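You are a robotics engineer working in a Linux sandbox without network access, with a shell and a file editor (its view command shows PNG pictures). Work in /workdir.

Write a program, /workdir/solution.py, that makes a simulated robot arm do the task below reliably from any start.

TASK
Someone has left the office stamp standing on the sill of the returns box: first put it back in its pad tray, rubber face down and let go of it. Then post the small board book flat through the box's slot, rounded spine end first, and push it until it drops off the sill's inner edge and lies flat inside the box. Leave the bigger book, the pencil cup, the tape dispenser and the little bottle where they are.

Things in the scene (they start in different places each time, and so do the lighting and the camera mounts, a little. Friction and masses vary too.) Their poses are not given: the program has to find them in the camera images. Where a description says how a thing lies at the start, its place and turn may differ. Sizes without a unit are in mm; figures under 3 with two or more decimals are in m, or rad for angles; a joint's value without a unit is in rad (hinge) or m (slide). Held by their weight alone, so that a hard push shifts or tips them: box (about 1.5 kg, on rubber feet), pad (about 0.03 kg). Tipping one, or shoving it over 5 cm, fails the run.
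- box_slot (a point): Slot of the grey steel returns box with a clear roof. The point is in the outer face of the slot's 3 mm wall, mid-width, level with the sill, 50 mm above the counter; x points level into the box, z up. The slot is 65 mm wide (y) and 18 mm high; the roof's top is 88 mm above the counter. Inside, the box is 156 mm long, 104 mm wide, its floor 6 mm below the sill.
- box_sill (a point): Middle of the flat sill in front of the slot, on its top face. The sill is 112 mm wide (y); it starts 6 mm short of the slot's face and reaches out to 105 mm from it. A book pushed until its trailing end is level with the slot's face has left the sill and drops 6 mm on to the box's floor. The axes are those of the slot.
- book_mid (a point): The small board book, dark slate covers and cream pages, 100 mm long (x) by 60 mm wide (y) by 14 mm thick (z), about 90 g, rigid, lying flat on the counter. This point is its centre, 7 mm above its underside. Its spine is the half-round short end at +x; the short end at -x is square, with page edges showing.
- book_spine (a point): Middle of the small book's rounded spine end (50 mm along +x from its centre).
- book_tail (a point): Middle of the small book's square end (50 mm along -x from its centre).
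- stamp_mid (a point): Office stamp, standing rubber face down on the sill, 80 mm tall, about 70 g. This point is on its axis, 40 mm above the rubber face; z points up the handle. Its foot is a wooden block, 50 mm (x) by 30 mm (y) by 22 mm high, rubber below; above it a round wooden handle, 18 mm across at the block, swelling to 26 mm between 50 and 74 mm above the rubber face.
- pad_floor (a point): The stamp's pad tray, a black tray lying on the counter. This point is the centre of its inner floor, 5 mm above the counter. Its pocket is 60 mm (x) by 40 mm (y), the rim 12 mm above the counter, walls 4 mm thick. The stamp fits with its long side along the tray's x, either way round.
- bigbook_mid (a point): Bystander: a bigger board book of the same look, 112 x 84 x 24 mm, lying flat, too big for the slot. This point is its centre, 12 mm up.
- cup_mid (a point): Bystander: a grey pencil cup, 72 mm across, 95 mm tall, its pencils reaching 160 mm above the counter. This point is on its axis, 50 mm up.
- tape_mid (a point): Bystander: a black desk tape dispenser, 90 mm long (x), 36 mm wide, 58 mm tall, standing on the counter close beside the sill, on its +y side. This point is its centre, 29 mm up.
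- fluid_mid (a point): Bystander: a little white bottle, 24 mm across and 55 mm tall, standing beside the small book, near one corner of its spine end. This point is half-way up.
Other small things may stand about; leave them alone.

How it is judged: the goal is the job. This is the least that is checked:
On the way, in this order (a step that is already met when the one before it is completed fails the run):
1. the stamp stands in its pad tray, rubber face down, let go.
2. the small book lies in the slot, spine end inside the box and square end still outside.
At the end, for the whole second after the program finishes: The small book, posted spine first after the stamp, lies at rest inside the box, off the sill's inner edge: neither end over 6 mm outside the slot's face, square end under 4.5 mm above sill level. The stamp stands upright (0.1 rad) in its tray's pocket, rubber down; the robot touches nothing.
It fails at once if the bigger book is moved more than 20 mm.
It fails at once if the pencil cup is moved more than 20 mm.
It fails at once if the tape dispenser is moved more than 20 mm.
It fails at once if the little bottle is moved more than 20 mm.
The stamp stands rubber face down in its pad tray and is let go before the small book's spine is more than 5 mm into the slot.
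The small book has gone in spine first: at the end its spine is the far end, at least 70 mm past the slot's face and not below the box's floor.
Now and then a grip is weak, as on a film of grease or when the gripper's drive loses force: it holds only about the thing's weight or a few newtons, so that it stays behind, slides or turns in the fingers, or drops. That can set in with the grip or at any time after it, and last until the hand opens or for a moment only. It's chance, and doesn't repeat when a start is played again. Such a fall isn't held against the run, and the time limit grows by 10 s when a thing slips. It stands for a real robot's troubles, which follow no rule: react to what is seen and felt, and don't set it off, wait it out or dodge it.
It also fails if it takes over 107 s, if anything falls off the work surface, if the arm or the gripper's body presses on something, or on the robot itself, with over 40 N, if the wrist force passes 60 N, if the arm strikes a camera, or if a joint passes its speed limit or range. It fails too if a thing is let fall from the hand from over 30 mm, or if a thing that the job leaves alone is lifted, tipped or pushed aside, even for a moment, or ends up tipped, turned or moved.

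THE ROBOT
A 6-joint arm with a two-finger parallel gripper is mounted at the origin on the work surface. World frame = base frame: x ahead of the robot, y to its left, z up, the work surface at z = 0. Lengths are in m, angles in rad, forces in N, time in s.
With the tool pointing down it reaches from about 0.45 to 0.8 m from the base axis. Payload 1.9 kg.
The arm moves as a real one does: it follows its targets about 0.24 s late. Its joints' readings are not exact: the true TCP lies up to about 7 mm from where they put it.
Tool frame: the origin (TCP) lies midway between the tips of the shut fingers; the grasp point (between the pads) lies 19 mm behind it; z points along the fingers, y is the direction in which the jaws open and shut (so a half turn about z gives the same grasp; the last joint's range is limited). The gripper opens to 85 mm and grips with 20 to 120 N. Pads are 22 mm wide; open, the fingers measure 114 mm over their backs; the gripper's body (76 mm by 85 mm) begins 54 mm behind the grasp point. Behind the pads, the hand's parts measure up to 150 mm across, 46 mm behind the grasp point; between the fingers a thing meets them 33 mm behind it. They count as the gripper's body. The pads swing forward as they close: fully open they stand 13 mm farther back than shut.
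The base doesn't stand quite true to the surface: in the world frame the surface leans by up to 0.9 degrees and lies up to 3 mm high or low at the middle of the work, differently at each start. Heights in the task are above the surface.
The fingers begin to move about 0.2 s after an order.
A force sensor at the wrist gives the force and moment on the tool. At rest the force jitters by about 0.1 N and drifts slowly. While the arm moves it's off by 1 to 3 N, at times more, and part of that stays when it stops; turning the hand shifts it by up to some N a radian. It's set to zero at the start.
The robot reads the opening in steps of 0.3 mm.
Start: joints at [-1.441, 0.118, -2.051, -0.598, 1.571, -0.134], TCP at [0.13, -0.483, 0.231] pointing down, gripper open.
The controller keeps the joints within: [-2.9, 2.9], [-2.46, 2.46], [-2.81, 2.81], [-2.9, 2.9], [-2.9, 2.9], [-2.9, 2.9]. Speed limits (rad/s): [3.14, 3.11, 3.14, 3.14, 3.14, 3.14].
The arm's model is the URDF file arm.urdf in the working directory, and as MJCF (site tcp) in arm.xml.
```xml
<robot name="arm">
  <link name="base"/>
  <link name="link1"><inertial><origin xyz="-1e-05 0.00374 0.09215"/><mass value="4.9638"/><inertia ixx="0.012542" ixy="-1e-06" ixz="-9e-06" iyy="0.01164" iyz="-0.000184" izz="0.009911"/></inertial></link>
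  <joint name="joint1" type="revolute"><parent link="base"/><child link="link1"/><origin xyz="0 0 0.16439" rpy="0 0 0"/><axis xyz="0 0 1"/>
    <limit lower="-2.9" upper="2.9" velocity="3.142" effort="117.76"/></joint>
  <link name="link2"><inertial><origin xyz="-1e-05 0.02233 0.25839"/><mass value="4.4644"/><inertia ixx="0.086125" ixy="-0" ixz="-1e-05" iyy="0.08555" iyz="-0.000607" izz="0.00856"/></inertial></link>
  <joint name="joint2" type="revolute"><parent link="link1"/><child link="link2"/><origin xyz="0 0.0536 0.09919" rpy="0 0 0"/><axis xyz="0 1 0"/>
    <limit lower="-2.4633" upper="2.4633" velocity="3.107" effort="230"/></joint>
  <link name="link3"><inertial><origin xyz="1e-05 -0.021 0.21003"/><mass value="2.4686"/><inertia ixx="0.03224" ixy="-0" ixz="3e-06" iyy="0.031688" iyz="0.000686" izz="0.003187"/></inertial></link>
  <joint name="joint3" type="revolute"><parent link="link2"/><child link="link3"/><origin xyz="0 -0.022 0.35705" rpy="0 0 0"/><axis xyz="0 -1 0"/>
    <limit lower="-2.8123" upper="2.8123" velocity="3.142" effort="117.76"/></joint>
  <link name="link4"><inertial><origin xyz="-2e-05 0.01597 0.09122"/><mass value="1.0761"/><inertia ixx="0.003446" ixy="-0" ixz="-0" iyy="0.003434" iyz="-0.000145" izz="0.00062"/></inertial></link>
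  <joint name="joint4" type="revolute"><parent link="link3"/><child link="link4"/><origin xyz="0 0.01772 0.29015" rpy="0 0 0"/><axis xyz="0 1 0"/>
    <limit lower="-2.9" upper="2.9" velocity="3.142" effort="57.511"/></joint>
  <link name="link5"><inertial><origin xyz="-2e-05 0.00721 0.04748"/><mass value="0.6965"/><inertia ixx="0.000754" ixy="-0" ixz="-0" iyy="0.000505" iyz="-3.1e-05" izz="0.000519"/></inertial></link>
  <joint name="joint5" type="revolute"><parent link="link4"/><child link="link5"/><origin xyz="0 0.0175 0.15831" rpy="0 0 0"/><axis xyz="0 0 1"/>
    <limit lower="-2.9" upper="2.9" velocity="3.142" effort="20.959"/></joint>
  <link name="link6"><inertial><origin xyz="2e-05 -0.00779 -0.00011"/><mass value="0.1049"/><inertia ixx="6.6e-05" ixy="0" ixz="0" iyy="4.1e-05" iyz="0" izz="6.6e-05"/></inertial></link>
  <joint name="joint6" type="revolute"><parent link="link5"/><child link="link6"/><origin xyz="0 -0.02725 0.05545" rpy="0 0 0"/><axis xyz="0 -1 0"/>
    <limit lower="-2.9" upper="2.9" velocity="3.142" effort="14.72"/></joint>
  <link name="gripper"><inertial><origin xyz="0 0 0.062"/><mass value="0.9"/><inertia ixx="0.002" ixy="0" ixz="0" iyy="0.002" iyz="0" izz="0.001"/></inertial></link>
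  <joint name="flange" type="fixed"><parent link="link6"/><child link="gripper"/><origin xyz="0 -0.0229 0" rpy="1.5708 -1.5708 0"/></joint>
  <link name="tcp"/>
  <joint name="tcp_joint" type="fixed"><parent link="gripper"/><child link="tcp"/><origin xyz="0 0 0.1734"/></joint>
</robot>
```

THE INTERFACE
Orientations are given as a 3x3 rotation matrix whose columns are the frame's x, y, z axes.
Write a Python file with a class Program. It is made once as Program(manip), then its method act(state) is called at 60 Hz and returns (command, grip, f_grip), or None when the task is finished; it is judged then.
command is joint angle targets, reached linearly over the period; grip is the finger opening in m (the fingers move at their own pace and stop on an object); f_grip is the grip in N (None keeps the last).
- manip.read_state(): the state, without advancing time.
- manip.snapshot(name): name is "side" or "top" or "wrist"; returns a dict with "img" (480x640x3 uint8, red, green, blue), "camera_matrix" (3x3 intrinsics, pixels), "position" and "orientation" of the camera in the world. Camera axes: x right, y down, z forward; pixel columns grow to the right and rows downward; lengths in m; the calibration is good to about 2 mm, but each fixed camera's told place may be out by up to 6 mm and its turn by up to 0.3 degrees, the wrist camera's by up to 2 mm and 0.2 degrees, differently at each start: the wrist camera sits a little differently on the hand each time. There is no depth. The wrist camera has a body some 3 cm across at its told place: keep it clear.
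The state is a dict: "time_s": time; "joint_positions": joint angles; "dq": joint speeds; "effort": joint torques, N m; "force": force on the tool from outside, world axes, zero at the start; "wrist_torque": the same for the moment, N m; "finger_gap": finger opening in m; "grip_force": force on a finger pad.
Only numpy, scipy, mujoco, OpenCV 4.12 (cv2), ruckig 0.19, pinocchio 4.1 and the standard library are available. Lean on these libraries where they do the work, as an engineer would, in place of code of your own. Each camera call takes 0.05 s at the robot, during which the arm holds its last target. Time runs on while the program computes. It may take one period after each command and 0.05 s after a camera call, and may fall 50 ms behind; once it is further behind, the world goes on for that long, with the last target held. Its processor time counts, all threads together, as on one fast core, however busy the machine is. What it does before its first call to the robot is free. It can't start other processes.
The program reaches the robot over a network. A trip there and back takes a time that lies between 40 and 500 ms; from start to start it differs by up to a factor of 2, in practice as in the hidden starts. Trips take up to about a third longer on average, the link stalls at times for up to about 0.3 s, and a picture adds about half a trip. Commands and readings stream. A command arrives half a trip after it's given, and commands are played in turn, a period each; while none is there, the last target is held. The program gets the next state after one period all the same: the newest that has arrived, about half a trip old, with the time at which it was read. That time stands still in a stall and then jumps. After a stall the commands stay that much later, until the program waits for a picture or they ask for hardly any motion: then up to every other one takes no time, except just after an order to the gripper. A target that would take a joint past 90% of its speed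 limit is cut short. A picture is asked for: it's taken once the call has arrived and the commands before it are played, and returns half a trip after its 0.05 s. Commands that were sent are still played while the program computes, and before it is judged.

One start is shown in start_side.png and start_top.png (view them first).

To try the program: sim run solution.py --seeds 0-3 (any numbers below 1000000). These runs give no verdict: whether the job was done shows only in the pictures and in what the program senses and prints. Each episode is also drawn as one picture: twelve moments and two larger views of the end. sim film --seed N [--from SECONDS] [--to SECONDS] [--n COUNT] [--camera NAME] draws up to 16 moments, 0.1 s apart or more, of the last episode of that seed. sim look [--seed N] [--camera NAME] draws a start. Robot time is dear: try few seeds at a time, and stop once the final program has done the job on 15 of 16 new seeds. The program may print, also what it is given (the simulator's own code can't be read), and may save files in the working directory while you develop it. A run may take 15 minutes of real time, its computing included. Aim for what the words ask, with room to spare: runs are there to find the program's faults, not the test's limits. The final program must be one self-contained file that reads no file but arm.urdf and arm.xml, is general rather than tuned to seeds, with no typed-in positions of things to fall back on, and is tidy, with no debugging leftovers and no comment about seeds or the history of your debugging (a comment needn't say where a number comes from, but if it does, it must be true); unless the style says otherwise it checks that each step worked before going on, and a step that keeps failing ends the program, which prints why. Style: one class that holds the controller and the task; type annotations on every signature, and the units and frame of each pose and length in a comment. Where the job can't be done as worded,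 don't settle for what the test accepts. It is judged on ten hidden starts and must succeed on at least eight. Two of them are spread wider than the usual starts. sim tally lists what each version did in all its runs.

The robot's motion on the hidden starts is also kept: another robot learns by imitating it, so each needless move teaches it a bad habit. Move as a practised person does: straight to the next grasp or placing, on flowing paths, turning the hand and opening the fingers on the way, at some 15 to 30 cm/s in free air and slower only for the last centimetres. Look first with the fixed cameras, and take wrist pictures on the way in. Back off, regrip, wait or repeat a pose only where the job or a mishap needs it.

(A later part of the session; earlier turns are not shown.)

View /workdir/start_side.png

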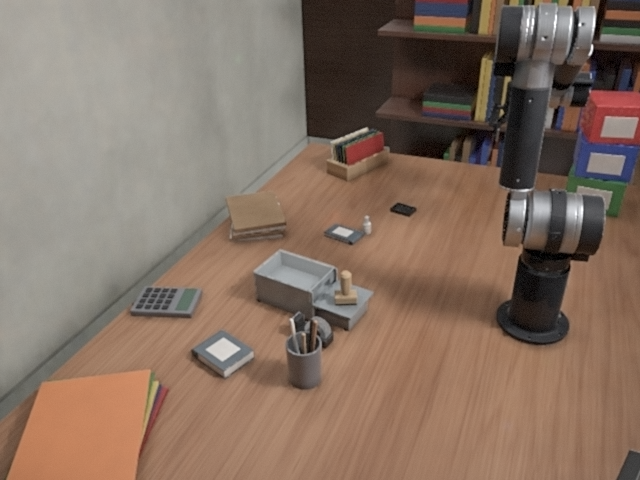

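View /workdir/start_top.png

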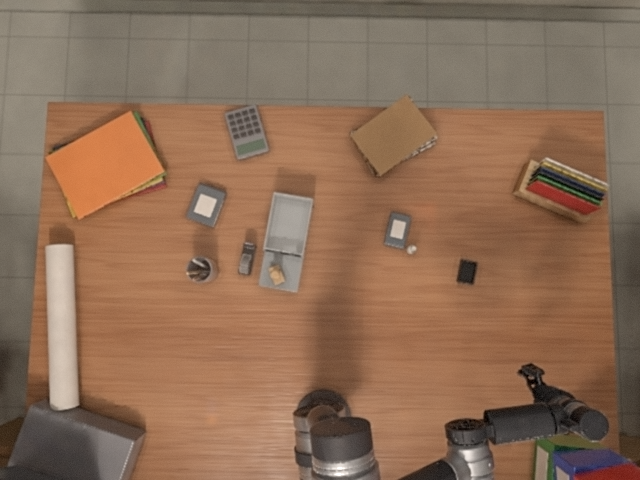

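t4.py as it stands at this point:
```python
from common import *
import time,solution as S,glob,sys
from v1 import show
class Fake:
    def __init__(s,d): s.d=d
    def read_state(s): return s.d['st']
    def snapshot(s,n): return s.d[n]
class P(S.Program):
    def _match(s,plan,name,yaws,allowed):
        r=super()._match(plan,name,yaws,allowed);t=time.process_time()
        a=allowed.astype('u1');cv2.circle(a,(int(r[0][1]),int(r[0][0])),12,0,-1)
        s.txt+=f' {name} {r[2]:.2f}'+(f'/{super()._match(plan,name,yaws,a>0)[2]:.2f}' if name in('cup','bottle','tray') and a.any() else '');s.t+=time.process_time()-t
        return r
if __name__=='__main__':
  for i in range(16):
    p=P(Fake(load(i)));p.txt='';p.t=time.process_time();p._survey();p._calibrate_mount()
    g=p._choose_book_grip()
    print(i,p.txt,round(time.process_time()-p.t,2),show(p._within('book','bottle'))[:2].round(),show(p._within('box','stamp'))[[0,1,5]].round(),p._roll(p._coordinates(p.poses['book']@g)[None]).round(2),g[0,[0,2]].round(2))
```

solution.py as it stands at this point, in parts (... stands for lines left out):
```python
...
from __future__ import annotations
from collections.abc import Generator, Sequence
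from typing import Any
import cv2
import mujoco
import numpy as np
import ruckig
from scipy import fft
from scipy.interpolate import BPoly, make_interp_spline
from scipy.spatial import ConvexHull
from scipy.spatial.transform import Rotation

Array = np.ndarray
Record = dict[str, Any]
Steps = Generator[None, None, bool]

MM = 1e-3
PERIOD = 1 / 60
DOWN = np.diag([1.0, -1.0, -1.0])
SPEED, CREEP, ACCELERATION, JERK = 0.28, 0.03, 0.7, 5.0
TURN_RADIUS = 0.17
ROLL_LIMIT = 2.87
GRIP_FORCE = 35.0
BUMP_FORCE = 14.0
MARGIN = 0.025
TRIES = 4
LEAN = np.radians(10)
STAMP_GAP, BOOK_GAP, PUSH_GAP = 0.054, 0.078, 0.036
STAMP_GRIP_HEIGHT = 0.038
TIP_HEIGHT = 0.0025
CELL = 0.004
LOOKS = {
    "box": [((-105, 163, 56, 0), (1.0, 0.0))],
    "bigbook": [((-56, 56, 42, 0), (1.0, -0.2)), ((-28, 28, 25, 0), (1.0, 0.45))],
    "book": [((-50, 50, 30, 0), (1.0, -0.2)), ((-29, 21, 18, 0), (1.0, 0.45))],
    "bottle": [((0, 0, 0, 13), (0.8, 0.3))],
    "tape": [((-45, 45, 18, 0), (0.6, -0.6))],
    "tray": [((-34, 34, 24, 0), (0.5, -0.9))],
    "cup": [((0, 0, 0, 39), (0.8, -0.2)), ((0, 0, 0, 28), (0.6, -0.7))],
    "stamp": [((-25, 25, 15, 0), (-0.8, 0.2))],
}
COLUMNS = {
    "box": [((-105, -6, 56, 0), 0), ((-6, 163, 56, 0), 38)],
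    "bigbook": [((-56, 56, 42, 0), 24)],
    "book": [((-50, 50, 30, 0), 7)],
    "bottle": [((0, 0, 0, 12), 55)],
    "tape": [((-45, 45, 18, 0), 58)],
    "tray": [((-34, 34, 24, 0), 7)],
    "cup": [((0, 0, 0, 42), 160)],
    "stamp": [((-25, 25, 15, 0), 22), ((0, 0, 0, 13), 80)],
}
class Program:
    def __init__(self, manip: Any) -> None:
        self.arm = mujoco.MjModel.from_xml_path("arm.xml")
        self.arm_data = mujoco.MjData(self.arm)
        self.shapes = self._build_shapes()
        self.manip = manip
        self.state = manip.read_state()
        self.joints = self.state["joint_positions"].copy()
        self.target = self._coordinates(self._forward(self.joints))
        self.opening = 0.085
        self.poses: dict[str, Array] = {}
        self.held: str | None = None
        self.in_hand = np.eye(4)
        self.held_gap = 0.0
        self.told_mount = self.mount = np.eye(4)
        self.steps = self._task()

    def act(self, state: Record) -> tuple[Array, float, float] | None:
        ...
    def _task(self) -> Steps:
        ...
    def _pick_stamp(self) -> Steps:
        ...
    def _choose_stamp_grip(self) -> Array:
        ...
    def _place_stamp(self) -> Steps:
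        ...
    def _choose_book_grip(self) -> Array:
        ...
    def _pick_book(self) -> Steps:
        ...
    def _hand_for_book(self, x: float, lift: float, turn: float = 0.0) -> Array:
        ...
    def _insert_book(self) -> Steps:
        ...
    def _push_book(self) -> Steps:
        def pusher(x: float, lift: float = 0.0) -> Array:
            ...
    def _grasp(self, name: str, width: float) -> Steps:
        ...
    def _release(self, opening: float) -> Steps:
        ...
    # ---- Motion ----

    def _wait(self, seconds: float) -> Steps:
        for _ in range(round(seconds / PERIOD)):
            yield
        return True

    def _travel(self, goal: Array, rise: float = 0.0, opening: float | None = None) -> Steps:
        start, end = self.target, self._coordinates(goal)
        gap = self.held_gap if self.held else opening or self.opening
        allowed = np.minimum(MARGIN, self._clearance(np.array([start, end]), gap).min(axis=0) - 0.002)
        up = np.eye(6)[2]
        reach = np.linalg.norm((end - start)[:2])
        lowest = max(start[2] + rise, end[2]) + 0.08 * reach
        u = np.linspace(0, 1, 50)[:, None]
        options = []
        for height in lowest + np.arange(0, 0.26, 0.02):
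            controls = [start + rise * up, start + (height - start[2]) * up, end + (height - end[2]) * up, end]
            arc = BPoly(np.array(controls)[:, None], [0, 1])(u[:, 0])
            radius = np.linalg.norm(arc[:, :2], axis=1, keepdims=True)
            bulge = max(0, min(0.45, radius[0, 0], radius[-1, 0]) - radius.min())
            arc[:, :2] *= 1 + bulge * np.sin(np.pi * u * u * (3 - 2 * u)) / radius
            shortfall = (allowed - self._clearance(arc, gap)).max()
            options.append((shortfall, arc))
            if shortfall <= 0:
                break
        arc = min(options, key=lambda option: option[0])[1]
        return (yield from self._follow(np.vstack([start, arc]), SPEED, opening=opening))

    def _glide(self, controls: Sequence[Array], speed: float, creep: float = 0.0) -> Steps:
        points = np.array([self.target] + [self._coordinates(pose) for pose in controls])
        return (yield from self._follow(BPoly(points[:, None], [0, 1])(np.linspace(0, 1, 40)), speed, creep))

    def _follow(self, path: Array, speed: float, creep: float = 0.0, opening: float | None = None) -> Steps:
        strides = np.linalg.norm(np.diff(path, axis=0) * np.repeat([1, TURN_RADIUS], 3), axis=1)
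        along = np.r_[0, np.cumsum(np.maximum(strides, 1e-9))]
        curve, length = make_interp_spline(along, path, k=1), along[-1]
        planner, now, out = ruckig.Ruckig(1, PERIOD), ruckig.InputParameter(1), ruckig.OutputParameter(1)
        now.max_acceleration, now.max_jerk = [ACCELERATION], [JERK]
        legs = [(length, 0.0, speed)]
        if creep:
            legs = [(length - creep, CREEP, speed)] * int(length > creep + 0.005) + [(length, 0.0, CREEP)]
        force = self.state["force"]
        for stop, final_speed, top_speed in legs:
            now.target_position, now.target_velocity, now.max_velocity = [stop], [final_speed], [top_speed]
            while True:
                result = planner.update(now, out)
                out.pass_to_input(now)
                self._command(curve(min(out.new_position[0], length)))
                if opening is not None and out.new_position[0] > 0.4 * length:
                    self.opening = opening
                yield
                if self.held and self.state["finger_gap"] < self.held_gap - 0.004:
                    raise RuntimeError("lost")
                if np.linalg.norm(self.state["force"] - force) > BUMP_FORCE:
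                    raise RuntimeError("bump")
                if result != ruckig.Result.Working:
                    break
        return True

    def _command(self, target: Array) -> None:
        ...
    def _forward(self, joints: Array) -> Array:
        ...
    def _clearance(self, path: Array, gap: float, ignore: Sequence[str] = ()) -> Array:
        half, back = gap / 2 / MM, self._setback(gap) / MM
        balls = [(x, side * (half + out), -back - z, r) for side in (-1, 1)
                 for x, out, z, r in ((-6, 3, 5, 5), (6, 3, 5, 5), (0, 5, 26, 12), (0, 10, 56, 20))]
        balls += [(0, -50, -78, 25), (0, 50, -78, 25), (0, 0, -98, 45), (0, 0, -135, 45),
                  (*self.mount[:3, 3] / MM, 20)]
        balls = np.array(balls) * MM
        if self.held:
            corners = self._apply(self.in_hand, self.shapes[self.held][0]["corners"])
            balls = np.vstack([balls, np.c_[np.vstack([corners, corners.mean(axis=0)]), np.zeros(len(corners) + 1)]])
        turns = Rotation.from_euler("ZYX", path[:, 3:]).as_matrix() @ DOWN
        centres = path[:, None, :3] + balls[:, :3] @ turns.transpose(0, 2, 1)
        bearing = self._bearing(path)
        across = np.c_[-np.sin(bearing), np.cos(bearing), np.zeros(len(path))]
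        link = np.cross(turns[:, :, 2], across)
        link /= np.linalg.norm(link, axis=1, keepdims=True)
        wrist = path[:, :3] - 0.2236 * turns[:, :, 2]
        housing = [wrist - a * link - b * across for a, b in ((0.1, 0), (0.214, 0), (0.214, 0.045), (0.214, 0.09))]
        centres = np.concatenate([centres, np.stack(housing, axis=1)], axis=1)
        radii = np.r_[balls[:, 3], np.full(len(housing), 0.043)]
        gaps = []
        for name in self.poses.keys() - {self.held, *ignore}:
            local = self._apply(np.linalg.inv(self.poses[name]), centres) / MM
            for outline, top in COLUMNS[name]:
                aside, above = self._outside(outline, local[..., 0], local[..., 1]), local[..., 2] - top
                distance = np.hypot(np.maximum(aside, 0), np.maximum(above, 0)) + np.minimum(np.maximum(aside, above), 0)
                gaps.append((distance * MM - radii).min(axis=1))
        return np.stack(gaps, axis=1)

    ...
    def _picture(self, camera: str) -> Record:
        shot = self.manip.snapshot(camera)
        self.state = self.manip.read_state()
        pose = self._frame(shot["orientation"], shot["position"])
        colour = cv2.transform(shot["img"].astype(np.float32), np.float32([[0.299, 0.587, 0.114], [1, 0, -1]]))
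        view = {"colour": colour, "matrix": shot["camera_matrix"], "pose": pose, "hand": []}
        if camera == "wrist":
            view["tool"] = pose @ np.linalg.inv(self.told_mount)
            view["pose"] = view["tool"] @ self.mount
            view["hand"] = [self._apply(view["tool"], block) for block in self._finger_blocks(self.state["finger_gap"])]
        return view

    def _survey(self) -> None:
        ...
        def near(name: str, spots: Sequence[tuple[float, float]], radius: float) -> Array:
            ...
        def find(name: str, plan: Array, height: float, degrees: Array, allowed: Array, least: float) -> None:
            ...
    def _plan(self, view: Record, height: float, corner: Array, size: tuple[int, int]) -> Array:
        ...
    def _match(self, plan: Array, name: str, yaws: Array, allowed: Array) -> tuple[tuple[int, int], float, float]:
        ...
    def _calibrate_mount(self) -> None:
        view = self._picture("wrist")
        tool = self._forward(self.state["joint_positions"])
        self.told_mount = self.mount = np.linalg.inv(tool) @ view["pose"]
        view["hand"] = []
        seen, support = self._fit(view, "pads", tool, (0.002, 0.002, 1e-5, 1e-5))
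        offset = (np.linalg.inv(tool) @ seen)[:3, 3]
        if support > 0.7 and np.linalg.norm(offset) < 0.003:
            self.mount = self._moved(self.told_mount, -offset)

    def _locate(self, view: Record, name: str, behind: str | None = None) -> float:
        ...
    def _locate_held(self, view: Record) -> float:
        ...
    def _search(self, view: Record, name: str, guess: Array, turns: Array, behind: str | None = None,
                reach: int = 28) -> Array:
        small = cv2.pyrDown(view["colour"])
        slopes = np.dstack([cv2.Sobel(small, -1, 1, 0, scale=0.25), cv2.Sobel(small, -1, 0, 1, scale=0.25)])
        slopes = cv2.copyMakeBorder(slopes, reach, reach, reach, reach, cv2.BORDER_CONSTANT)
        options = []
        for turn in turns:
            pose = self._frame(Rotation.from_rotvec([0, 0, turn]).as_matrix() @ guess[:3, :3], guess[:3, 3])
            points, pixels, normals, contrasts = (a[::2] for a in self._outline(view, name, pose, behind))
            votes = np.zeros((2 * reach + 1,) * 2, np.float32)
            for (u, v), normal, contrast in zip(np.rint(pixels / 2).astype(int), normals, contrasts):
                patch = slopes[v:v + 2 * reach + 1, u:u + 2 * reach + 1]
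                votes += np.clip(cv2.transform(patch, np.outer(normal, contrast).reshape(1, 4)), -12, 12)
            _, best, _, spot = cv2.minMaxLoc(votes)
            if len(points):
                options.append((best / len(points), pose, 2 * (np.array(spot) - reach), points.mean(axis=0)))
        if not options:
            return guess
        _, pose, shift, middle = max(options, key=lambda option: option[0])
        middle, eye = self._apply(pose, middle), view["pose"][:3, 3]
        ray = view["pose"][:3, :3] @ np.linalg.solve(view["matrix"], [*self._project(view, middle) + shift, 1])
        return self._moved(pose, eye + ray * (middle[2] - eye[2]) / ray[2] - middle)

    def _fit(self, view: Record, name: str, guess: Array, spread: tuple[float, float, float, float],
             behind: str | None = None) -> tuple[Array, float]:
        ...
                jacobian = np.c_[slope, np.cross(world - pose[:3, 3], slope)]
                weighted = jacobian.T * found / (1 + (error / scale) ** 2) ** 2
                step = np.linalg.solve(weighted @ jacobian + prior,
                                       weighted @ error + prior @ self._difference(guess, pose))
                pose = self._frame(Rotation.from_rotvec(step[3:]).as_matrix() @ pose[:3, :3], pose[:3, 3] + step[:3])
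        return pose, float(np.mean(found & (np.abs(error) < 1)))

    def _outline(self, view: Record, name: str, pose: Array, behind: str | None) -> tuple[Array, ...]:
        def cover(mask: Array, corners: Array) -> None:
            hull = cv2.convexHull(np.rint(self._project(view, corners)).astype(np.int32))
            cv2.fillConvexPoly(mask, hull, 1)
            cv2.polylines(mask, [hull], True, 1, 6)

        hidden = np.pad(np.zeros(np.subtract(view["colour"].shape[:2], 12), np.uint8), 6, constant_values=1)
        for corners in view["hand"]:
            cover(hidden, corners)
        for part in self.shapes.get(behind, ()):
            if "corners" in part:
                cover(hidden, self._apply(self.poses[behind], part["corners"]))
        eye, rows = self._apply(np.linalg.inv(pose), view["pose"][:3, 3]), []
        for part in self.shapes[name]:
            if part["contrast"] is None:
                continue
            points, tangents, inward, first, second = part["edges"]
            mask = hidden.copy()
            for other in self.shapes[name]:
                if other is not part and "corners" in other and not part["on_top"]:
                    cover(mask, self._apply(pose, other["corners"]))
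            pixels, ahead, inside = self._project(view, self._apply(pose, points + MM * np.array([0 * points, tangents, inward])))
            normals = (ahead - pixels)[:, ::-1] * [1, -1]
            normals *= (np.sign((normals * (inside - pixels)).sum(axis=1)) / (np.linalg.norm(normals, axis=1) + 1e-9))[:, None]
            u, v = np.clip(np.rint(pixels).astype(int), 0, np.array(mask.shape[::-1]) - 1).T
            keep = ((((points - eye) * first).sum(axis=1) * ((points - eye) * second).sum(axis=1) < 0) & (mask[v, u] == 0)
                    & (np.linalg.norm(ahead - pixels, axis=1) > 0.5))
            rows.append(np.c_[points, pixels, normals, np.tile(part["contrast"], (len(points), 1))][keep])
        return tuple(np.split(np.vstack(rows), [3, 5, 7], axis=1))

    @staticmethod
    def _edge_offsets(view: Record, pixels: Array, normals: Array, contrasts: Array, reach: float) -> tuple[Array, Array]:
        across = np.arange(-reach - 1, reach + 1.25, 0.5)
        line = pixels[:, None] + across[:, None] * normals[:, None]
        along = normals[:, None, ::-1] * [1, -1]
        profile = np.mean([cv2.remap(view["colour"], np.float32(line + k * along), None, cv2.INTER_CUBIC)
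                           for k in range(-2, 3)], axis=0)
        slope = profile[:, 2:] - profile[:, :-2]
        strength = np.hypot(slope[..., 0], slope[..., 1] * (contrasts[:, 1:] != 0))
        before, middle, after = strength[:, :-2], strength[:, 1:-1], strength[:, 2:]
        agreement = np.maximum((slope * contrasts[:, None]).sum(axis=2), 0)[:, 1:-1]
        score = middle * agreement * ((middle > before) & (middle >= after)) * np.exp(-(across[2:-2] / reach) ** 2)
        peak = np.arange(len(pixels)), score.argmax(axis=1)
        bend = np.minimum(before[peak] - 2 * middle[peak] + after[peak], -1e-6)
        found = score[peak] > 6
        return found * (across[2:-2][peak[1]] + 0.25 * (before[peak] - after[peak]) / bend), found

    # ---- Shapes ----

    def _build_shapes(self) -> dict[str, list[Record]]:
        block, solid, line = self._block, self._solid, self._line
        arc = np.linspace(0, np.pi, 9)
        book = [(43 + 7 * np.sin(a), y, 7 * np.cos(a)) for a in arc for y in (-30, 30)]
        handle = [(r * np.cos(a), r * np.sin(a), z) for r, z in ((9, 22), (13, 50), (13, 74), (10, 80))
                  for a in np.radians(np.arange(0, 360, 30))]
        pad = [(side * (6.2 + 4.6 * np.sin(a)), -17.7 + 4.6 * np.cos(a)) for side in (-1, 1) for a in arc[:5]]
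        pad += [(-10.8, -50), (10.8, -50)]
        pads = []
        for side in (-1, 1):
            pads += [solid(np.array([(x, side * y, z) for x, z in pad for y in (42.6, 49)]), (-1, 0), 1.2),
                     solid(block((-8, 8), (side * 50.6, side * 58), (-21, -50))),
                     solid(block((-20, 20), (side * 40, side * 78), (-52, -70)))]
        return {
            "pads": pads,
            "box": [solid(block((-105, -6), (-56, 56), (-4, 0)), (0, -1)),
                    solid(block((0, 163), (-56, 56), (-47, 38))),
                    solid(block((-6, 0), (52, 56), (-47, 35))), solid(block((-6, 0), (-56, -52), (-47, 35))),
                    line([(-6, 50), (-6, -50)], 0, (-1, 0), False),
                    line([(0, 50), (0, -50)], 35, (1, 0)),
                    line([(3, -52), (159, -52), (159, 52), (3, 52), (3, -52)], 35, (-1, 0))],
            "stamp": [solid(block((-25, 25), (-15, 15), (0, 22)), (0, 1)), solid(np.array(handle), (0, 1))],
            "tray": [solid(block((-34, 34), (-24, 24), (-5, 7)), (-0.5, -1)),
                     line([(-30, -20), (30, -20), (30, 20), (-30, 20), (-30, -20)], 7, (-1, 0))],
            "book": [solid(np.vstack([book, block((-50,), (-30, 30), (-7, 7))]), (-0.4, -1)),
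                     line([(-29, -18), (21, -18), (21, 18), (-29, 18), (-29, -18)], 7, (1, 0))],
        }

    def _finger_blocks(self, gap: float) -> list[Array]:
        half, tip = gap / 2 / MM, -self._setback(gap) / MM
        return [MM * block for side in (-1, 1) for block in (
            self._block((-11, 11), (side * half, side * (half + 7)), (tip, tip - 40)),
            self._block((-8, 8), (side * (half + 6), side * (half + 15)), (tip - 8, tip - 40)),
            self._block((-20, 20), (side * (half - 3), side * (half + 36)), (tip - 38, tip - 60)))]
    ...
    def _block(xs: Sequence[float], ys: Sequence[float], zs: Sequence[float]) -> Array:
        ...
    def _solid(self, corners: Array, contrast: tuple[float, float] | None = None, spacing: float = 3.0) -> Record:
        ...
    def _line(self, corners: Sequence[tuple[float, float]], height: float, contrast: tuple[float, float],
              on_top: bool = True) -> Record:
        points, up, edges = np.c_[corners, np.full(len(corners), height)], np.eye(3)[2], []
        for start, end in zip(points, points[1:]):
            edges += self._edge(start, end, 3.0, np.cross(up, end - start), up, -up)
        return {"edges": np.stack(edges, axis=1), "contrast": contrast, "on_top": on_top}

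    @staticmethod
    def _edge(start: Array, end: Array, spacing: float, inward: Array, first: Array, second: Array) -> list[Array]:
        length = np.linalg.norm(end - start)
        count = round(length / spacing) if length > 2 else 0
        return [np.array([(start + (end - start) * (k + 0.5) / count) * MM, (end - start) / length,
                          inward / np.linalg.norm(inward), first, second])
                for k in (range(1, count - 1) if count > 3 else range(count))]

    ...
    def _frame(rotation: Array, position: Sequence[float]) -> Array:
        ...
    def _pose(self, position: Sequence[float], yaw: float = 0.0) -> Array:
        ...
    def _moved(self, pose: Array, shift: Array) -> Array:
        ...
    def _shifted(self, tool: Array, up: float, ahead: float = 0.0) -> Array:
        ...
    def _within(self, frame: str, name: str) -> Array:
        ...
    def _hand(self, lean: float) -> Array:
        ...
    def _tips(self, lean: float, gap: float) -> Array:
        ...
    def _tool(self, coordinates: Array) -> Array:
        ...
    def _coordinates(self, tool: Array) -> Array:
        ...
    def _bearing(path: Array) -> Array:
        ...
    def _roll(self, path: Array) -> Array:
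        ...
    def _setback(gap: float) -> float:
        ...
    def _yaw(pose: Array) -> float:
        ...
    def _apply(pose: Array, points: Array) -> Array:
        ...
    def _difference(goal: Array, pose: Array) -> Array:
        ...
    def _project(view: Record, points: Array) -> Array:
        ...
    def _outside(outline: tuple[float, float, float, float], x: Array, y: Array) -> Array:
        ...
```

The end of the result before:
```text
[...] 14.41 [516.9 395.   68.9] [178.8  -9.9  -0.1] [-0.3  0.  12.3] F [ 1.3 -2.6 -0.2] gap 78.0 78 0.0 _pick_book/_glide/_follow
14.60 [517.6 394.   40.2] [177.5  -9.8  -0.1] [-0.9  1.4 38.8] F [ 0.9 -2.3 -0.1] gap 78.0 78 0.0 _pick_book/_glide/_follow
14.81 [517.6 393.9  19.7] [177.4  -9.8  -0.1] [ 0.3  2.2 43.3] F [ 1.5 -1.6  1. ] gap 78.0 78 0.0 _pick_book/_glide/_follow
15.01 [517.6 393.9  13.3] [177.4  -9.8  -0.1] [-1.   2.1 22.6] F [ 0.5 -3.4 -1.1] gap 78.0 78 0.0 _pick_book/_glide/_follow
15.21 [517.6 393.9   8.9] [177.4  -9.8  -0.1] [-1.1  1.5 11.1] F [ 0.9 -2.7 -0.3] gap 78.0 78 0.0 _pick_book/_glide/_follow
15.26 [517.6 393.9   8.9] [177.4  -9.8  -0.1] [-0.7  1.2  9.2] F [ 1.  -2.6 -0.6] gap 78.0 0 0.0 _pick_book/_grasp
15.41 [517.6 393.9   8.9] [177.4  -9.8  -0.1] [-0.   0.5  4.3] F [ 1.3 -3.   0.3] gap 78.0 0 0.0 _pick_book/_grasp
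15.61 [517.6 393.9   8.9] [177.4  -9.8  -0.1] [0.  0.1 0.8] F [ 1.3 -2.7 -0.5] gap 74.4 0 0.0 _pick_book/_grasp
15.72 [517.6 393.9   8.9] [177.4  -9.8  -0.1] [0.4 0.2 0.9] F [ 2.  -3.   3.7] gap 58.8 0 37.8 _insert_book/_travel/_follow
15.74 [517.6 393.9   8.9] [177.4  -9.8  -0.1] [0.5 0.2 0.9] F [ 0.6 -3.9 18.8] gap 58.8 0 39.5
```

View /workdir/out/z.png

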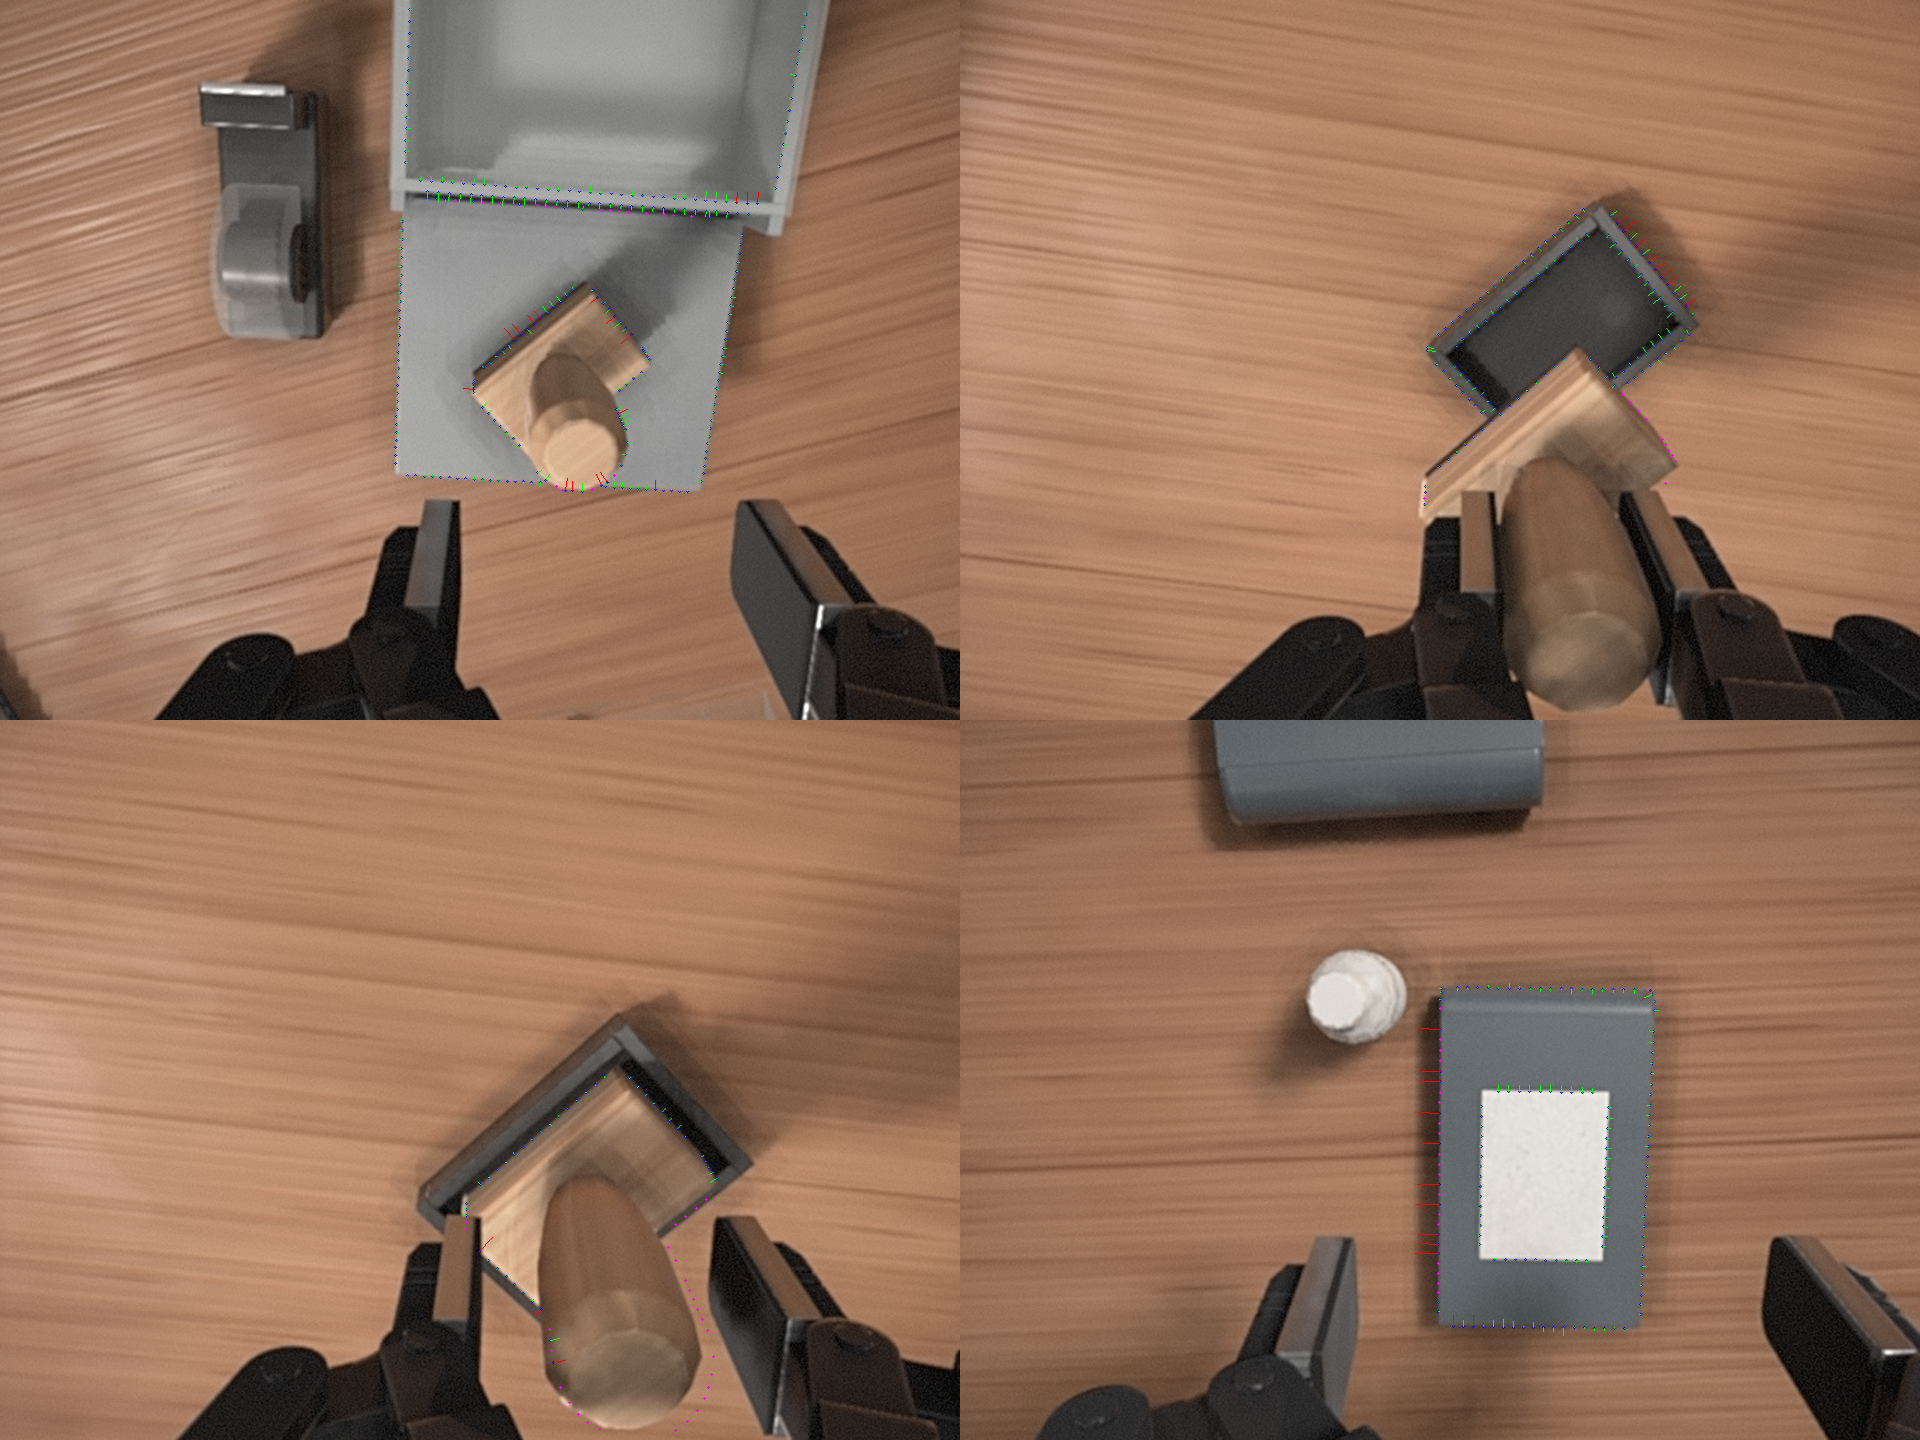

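```bash
cd /workdir; cat > ed.py <<'E'
import re
def rep_method(src,name,new):
    m=re.search(r'(    @staticmethod\n)?    def %s\(.*?(?=\n    @staticmethod|\n    def |\n    # ----|\Z)'%name,src,re.S);assert m,name
    return src[:m.start()]+new.strip('\n')+'\n'+src[m.end():]
def rep(src,a,b):
    assert src.count(a)==1,(src.count(a),a);return src.replace(a,b)
E
python - <<'E'
from ed import *
s=open('solution.py').read()
s=rep_method(s,'_travel','''
    def _travel(self, goal: Array, rise: float = 0.0, opening: float | None = None) -> Steps:
        start, end = self.target + rise * UP, self._coordinates(goal)
        gap = self.held_gap if self.held else max(self.opening, opening or 0)
        u = np.linspace(0, 1, 41)
        basis = BPoly(np.eye(6)[:, None], [0, 1])(u)
        progress = basis[:, 3:].sum(axis=1, keepdims=True)
        path = start + progress * (end - start)
        radius = np.linalg.norm(path[:, :2], axis=1, keepdims=True)
        bulge = max(0, min(0.45, radius[0, 0], radius[-1, 0]) - radius.min())
        path[:, :2] *= 1 + bulge * np.sin(np.pi * progress) / radius
        allowed = np.minimum(MARGIN, self._clearance(np.array([start, end]), gap).min(axis=0) - 0.003)
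        floor = np.full(len(u), -np.inf)
        for height in np.arange(min(start[2], end[2]), 0.32, 0.01):
            path[:, 2] = height
            blocked = (self._clearance(path, gap) < allowed).any(axis=1)
            floor[blocked] = height + 0.005
            if not blocked.any():
                break
        arch = 0.005 + 0.06 * np.linalg.norm((end - start)[:2])
        lifts = arch + np.arange(0, 0.3, 0.01)
        heights = np.array([(start[2], start[2] + a, start[2] + a, end[2] + b, end[2] + b, end[2])
                            for a in lifts for b in lifts]) @ basis.T
        cost = 100 * np.maximum(floor - heights, 0)[:, 3:-3].max(axis=1) + heights.max(axis=1) + heights.mean(axis=1)
        path[:, 2] = heights[cost.argmin()]
        return (yield from self._follow(np.vstack([self.target, path]), SPEED, opening=opening))
''')
s=rep(s,'DOWN = np','UP = np.eye(6)[2]\nDOWN = np')
s=rep(s,'GRIP_FORCE = 35.0','GRIP_FORCE = 30.0')
s=rep(s,'''                self._command(curve(min(out.new_position[0], length)))
''','''                last = self.target
                self._command(curve(min(out.new_position[0], length)))
                heading = (self.target - last)[:3]
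''')
s=rep(s,'np.linalg.norm(self.state["force"] - force) > BUMP_FORCE','(force - self.state["force"]) @ heading > BUMP_FORCE * np.linalg.norm(heading)')
s=rep(s,'''            corners = self._apply(self.in_hand, self.shapes[self.held][0]["corners"])
            balls = np.vstack([balls, np.c_[np.vstack([corners, corners.mean(axis=0)]), np.zeros(len(corners) + 1)]])
''','''            points = self._apply(self.in_hand, HELD_POINTS[self.held] * MM)
            balls = np.vstack([balls, np.c_[points, np.zeros(len(points))]])
''')
s=rep(s,'\n\n\nclass Program','''
HELD_POINTS = {
    "book": np.array([(x, y, -7) for x in (-50, -25, 0, 25, 50) for y in (-30, 0, 30)]),
    "stamp": np.array([(x, y, 0) for x in (-25, 0, 25) for y in (-15, 15)] + [(0, 0, 80)]),
}


class Program''')
s=rep_method(s,'_outline','''
    def _outline(self, view: Record, name: str, pose: Array, behind: str | None) -> tuple[Array, ...]:
        points, tangents, inward, first, second, contrasts = np.concatenate(
            [part["edges"] for part in self.shapes[name] if "edges" in part], axis=1)
        sight = points - self._apply(np.linalg.inv(pose), view["pose"][:3, 3])
        keep = (sight * first).sum(axis=1) * (sight * second).sum(axis=1) < 0
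        points, tangents, inward, contrasts = points[keep], tangents[keep], inward[keep], contrasts[keep]
        world = self._apply(pose, points + MM * np.array([0 * points, tangents, inward]))
        pixels, ahead, inside = self._project(view, world)
        normals = (ahead - pixels)[:, ::-1] * [1, -1]
        lengths = np.linalg.norm(normals, axis=1)
        normals *= (np.sign((normals * (inside - pixels)).sum(axis=1)) / (lengths + 1e-9))[:, None]
        keep = (lengths > 0.5) & ((pixels > 6) & (pixels < np.subtract(view["colour"].shape[1::-1], 7))).all(axis=1)
        blockers = [(pose, self.shapes[name], -0.2 * MM), (view["tool"], view["fingers"], MM)]
        if behind:
            blockers.append((self.poses[behind], self.shapes[behind], 2 * MM))
        for frame, parts, margin in blockers:
            ends = self._apply(np.linalg.inv(frame), np.vstack([view["pose"][:3, 3], world[0]]))
            for planes in (part["planes"] for part in parts if "planes" in part):
                heights = ends @ planes[:, :3].T + planes[:, 3] - margin
                approach = heights[0] - heights[1:]
                crossing = heights[0] / np.where(approach == 0, 1e-12, approach)
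                keep &= (np.where(approach >= 0, crossing, 0).max(axis=1)
                         > np.where(approach < 0, crossing, 1).min(axis=1, initial=1))
        return points[keep], pixels[keep], normals[keep], contrasts[keep]
''')
s=rep(s,'''        strength = np.hypot(slope[..., 0], slope[..., 1] * (contrasts[:, 1:] != 0))
''','''        strength = np.hypot(slope[..., 0], slope[..., 1] * (contrasts[:, 1:2] != 0))
''')
s=rep(s,'''np.maximum((slope * contrasts[:, None]).sum(axis=2), 0)[:, 1:-1]''','''np.maximum((slope * contrasts[:, None, :2]).sum(axis=2), contrasts[:, 2:] * strength)[:, 1:-1]''')
s=rep(s,'np.outer(normal, contrast)','np.outer(normal, contrast[:2])')
s=rep(s,'"pose": pose, "hand": []}','"pose": pose}')
s=rep(s,'''            view["hand"] = [self._apply(view["tool"], block) for block in self._finger_blocks(self.state["finger_gap"])]''','''            view["fingers"] = self._fingers(self.state["finger_gap"])''')
s=rep(s,'''        view["hand"] = []
''','''        view["tool"], view["fingers"] = tool, view["fingers"][2:]
''')
s=rep_method(s,'_build_shapes','''
    def _build_shapes(self) -> dict[str, list[Record]]:
        block, solid, line = self._block, self._solid, self._line
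        darker, lighter = (-1, 0, 0), (1, 0, 0)
        arc = np.linspace(0, np.pi, 9)
        book = [(43 + 7 * np.sin(a), y, 7 * np.cos(a)) for a in arc for y in (-30, 30)]
        handle = [(r * np.cos(a), r * np.sin(a), z) for r, z in ((9, 22), (13, 50), (13, 74), (10, 80))
                  for a in np.radians(np.arange(0, 360, 30))]
        pad = [(side * (6.2 + 4.6 * np.sin(a)), -17.7 + 4.6 * np.cos(a)) for side in (-1, 1) for a in arc[:5]]
        pad += [(-10.8, -50), (10.8, -50)]
        pads = [solid(np.array([(x, side * y, z) for x, z in pad for y in (42.6, 49)]), darker, 1.2) for side in (-1, 1)]
        for part in pads:
            x, y, z = np.abs(part["edges"][0]).T / MM
            part["edges"] = part["edges"][:, (y < 43) | (z < 24)]
        return {
            "pads": pads,
            "box": [solid(block((-105, -6), (-56, 56), (-4, 0)), (0, -1, 0.3)),
                    solid(block((0, 163), (-56, 56), (-47, 35))),
                    solid(block((-6, 0), (52, 56), (-47, 35))), solid(block((-6, 0), (-56, -52), (-47, 35))),
                    line([(-6, -50), (-6, 50)], 0, lighter),
                    line([(0, 50), (0, -50)], 35, lighter),
                    line([(3, -52), (159, -52), (159, 52), (3, 52), (3, -52)], 35, darker)],
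            "stamp": [solid(block((-25, 25), (-15, 15), (0, 22)), (0, 1, 0.7)), solid(np.array(handle), (0, 1, 0.7), 2)],
            "tray": [solid(block((-34, 34), (-24, 24), (-5, 7)), (-0.5, -1, 0.2)),
                     line([(-30, -20), (30, -20), (30, 20), (-30, 20), (-30, -20)], 7, darker)],
            "book": [solid(np.vstack([book, block((-50,), (-30, 30), (-7, 7))]), (-0.4, -1, 0.35)),
                     line([(-29, -18), (21, -18), (21, 18), (-29, 18), (-29, -18)], 7, lighter)],
        }
''')
s=rep_method(s,'_finger_blocks','''
    def _fingers(self, gap: float) -> list[Record]:
        half, tip = gap / 2 / MM, -self._setback(gap) / MM
        return [self._solid(self._block((-x, x), side * (half + np.array(ys)), tip - np.array(zs)))
                for x, ys, zs in ((11, (0.5, 7), (0, 40)), (8, (6, 15), (8, 40)), (19, (1, 36), (38, 60)))
                for side in (-1, 1)]
''')
s=rep_method(s,'_solid','''
    def _solid(self, corners: Array, contrast: Contrast | None = None, spacing: float = 3.0) -> Record:
        hull, edges = ConvexHull(corners), []
        part = {"planes": np.unique(hull.equations.round(6), axis=0) * [1, 1, 1, MM]}
        if contrast is None:
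            return part
        for face, neighbours in enumerate(hull.neighbors):
            for other in neighbours[neighbours > face]:
                first, second = hull.equations[[face, other], :3]
                start, end = corners[np.intersect1d(hull.simplices[face], hull.simplices[other])]
                if first @ second < 0.9999:
                    edges += self._edge(start, end, spacing, -first - second, first, second, contrast)
        return part | {"edges": np.stack(edges, axis=1)}
''')
s=rep_method(s,'_line','''
    def _line(self, corners: Sequence[tuple[float, float]], height: float, contrast: Contrast) -> Record:
        points, up, edges = np.c_[corners, np.full(len(corners), height)], UP[:3], []
        for start, end in zip(points, points[1:]):
            edges += self._edge(start, end, 3.0, np.cross(up, end - start), up, -up, contrast)
        return {"edges": np.stack(edges, axis=1)}
''')
s=rep(s,'first: Array, second: Array) -> list[Array]:','first: Array, second: Array,\n              contrast: Contrast) -> list[Array]:')
s=rep(s,'inward / np.linalg.norm(inward), first, second])','inward / np.linalg.norm(inward), first, second, contrast])')
s=rep(s,'Steps = Gen','Contrast = tuple[float, float, float]\nSteps = Gen')
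s=rep(s,'''        seen, support = self._fit(view, "pads"''','''        seen, support = self._fit(view, "pads"''')
open('solution.py','w').write(s)
E
python - <<'E'
from t4 import *
for i in range(16):
    p=S.Program(Fake(load(i)));p._calibrate_mount();print((p.told_mount-p.mount)[:3,3]*1000,end=' ')
E
sim run dev.py --seeds 0-1
```

```text
[-0.9572  1.1602 -0.4734] [-0.7205 -0.8135 -0.2389] [-1.3731  0.7642  0.12  ] [ 0.2632  0.598  -0.7949] [0.3581 0.6058 1.6819] [1.3204 0.9445 0.7907] [ 0.0062  1.1731 -1.2163] [ 0.1141 -0.0041 -0.589 ] [-0.5232 -0.2004 -0.512 ] [-0.0157  1.3217 -0.4236] [-1.1141 -0.7135  0.9509] [-1.5866  1.0631  0.341 ] [ 0.5213  0.3106 -0.8614] [ 0.0039  1.4675 -0.7524] [-0.8961  0.9771 -0.1495] [ 0.2403 -1.272  -0.7905] seed 0: ran (17.03 s, 0.32 s of it while the program computed)
  peaks (forces smoothed over 0.04 s; joint_speed as a share of its limit): {'wrist_N': 6.85, 'joint_speed': 0.25}
  printed:
    Stopped: bump
    rec 36465 support pads:1.00 box:0.96 stamp:0.38 stamp:0.48 tray:0.96 stamp:0.49 book:0.97
    stamp in tray -2.6 0.0 4.1 2.1 0.8 0.1 | book in box -152.7 367.8 -43.6 0.5 -0.2 -163.5
seed 1: ran (6.56 s, 0.46 s of it while the program computed)
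  peaks (forces smoothed over 0.04 s; joint_speed as a share of its limit): {'wrist_N': 9.43, 'joint_speed': 0.18}
  printed:
    Stopped: bump
    rec 30371 support pads:1.00 box:0.95 stamp:0.29
    stamp in tray -3.4 326.2 45.0 -0.1 -0.3 -50.9 | book in box -254.9 -173.1 -42.1 -0.0 0.3 81.8
seed 0 drawn, picture: /workdir/pics/film_20_0.png
seed 1 drawn, picture: /workdir/pics/film_20_1.png
2 run
```

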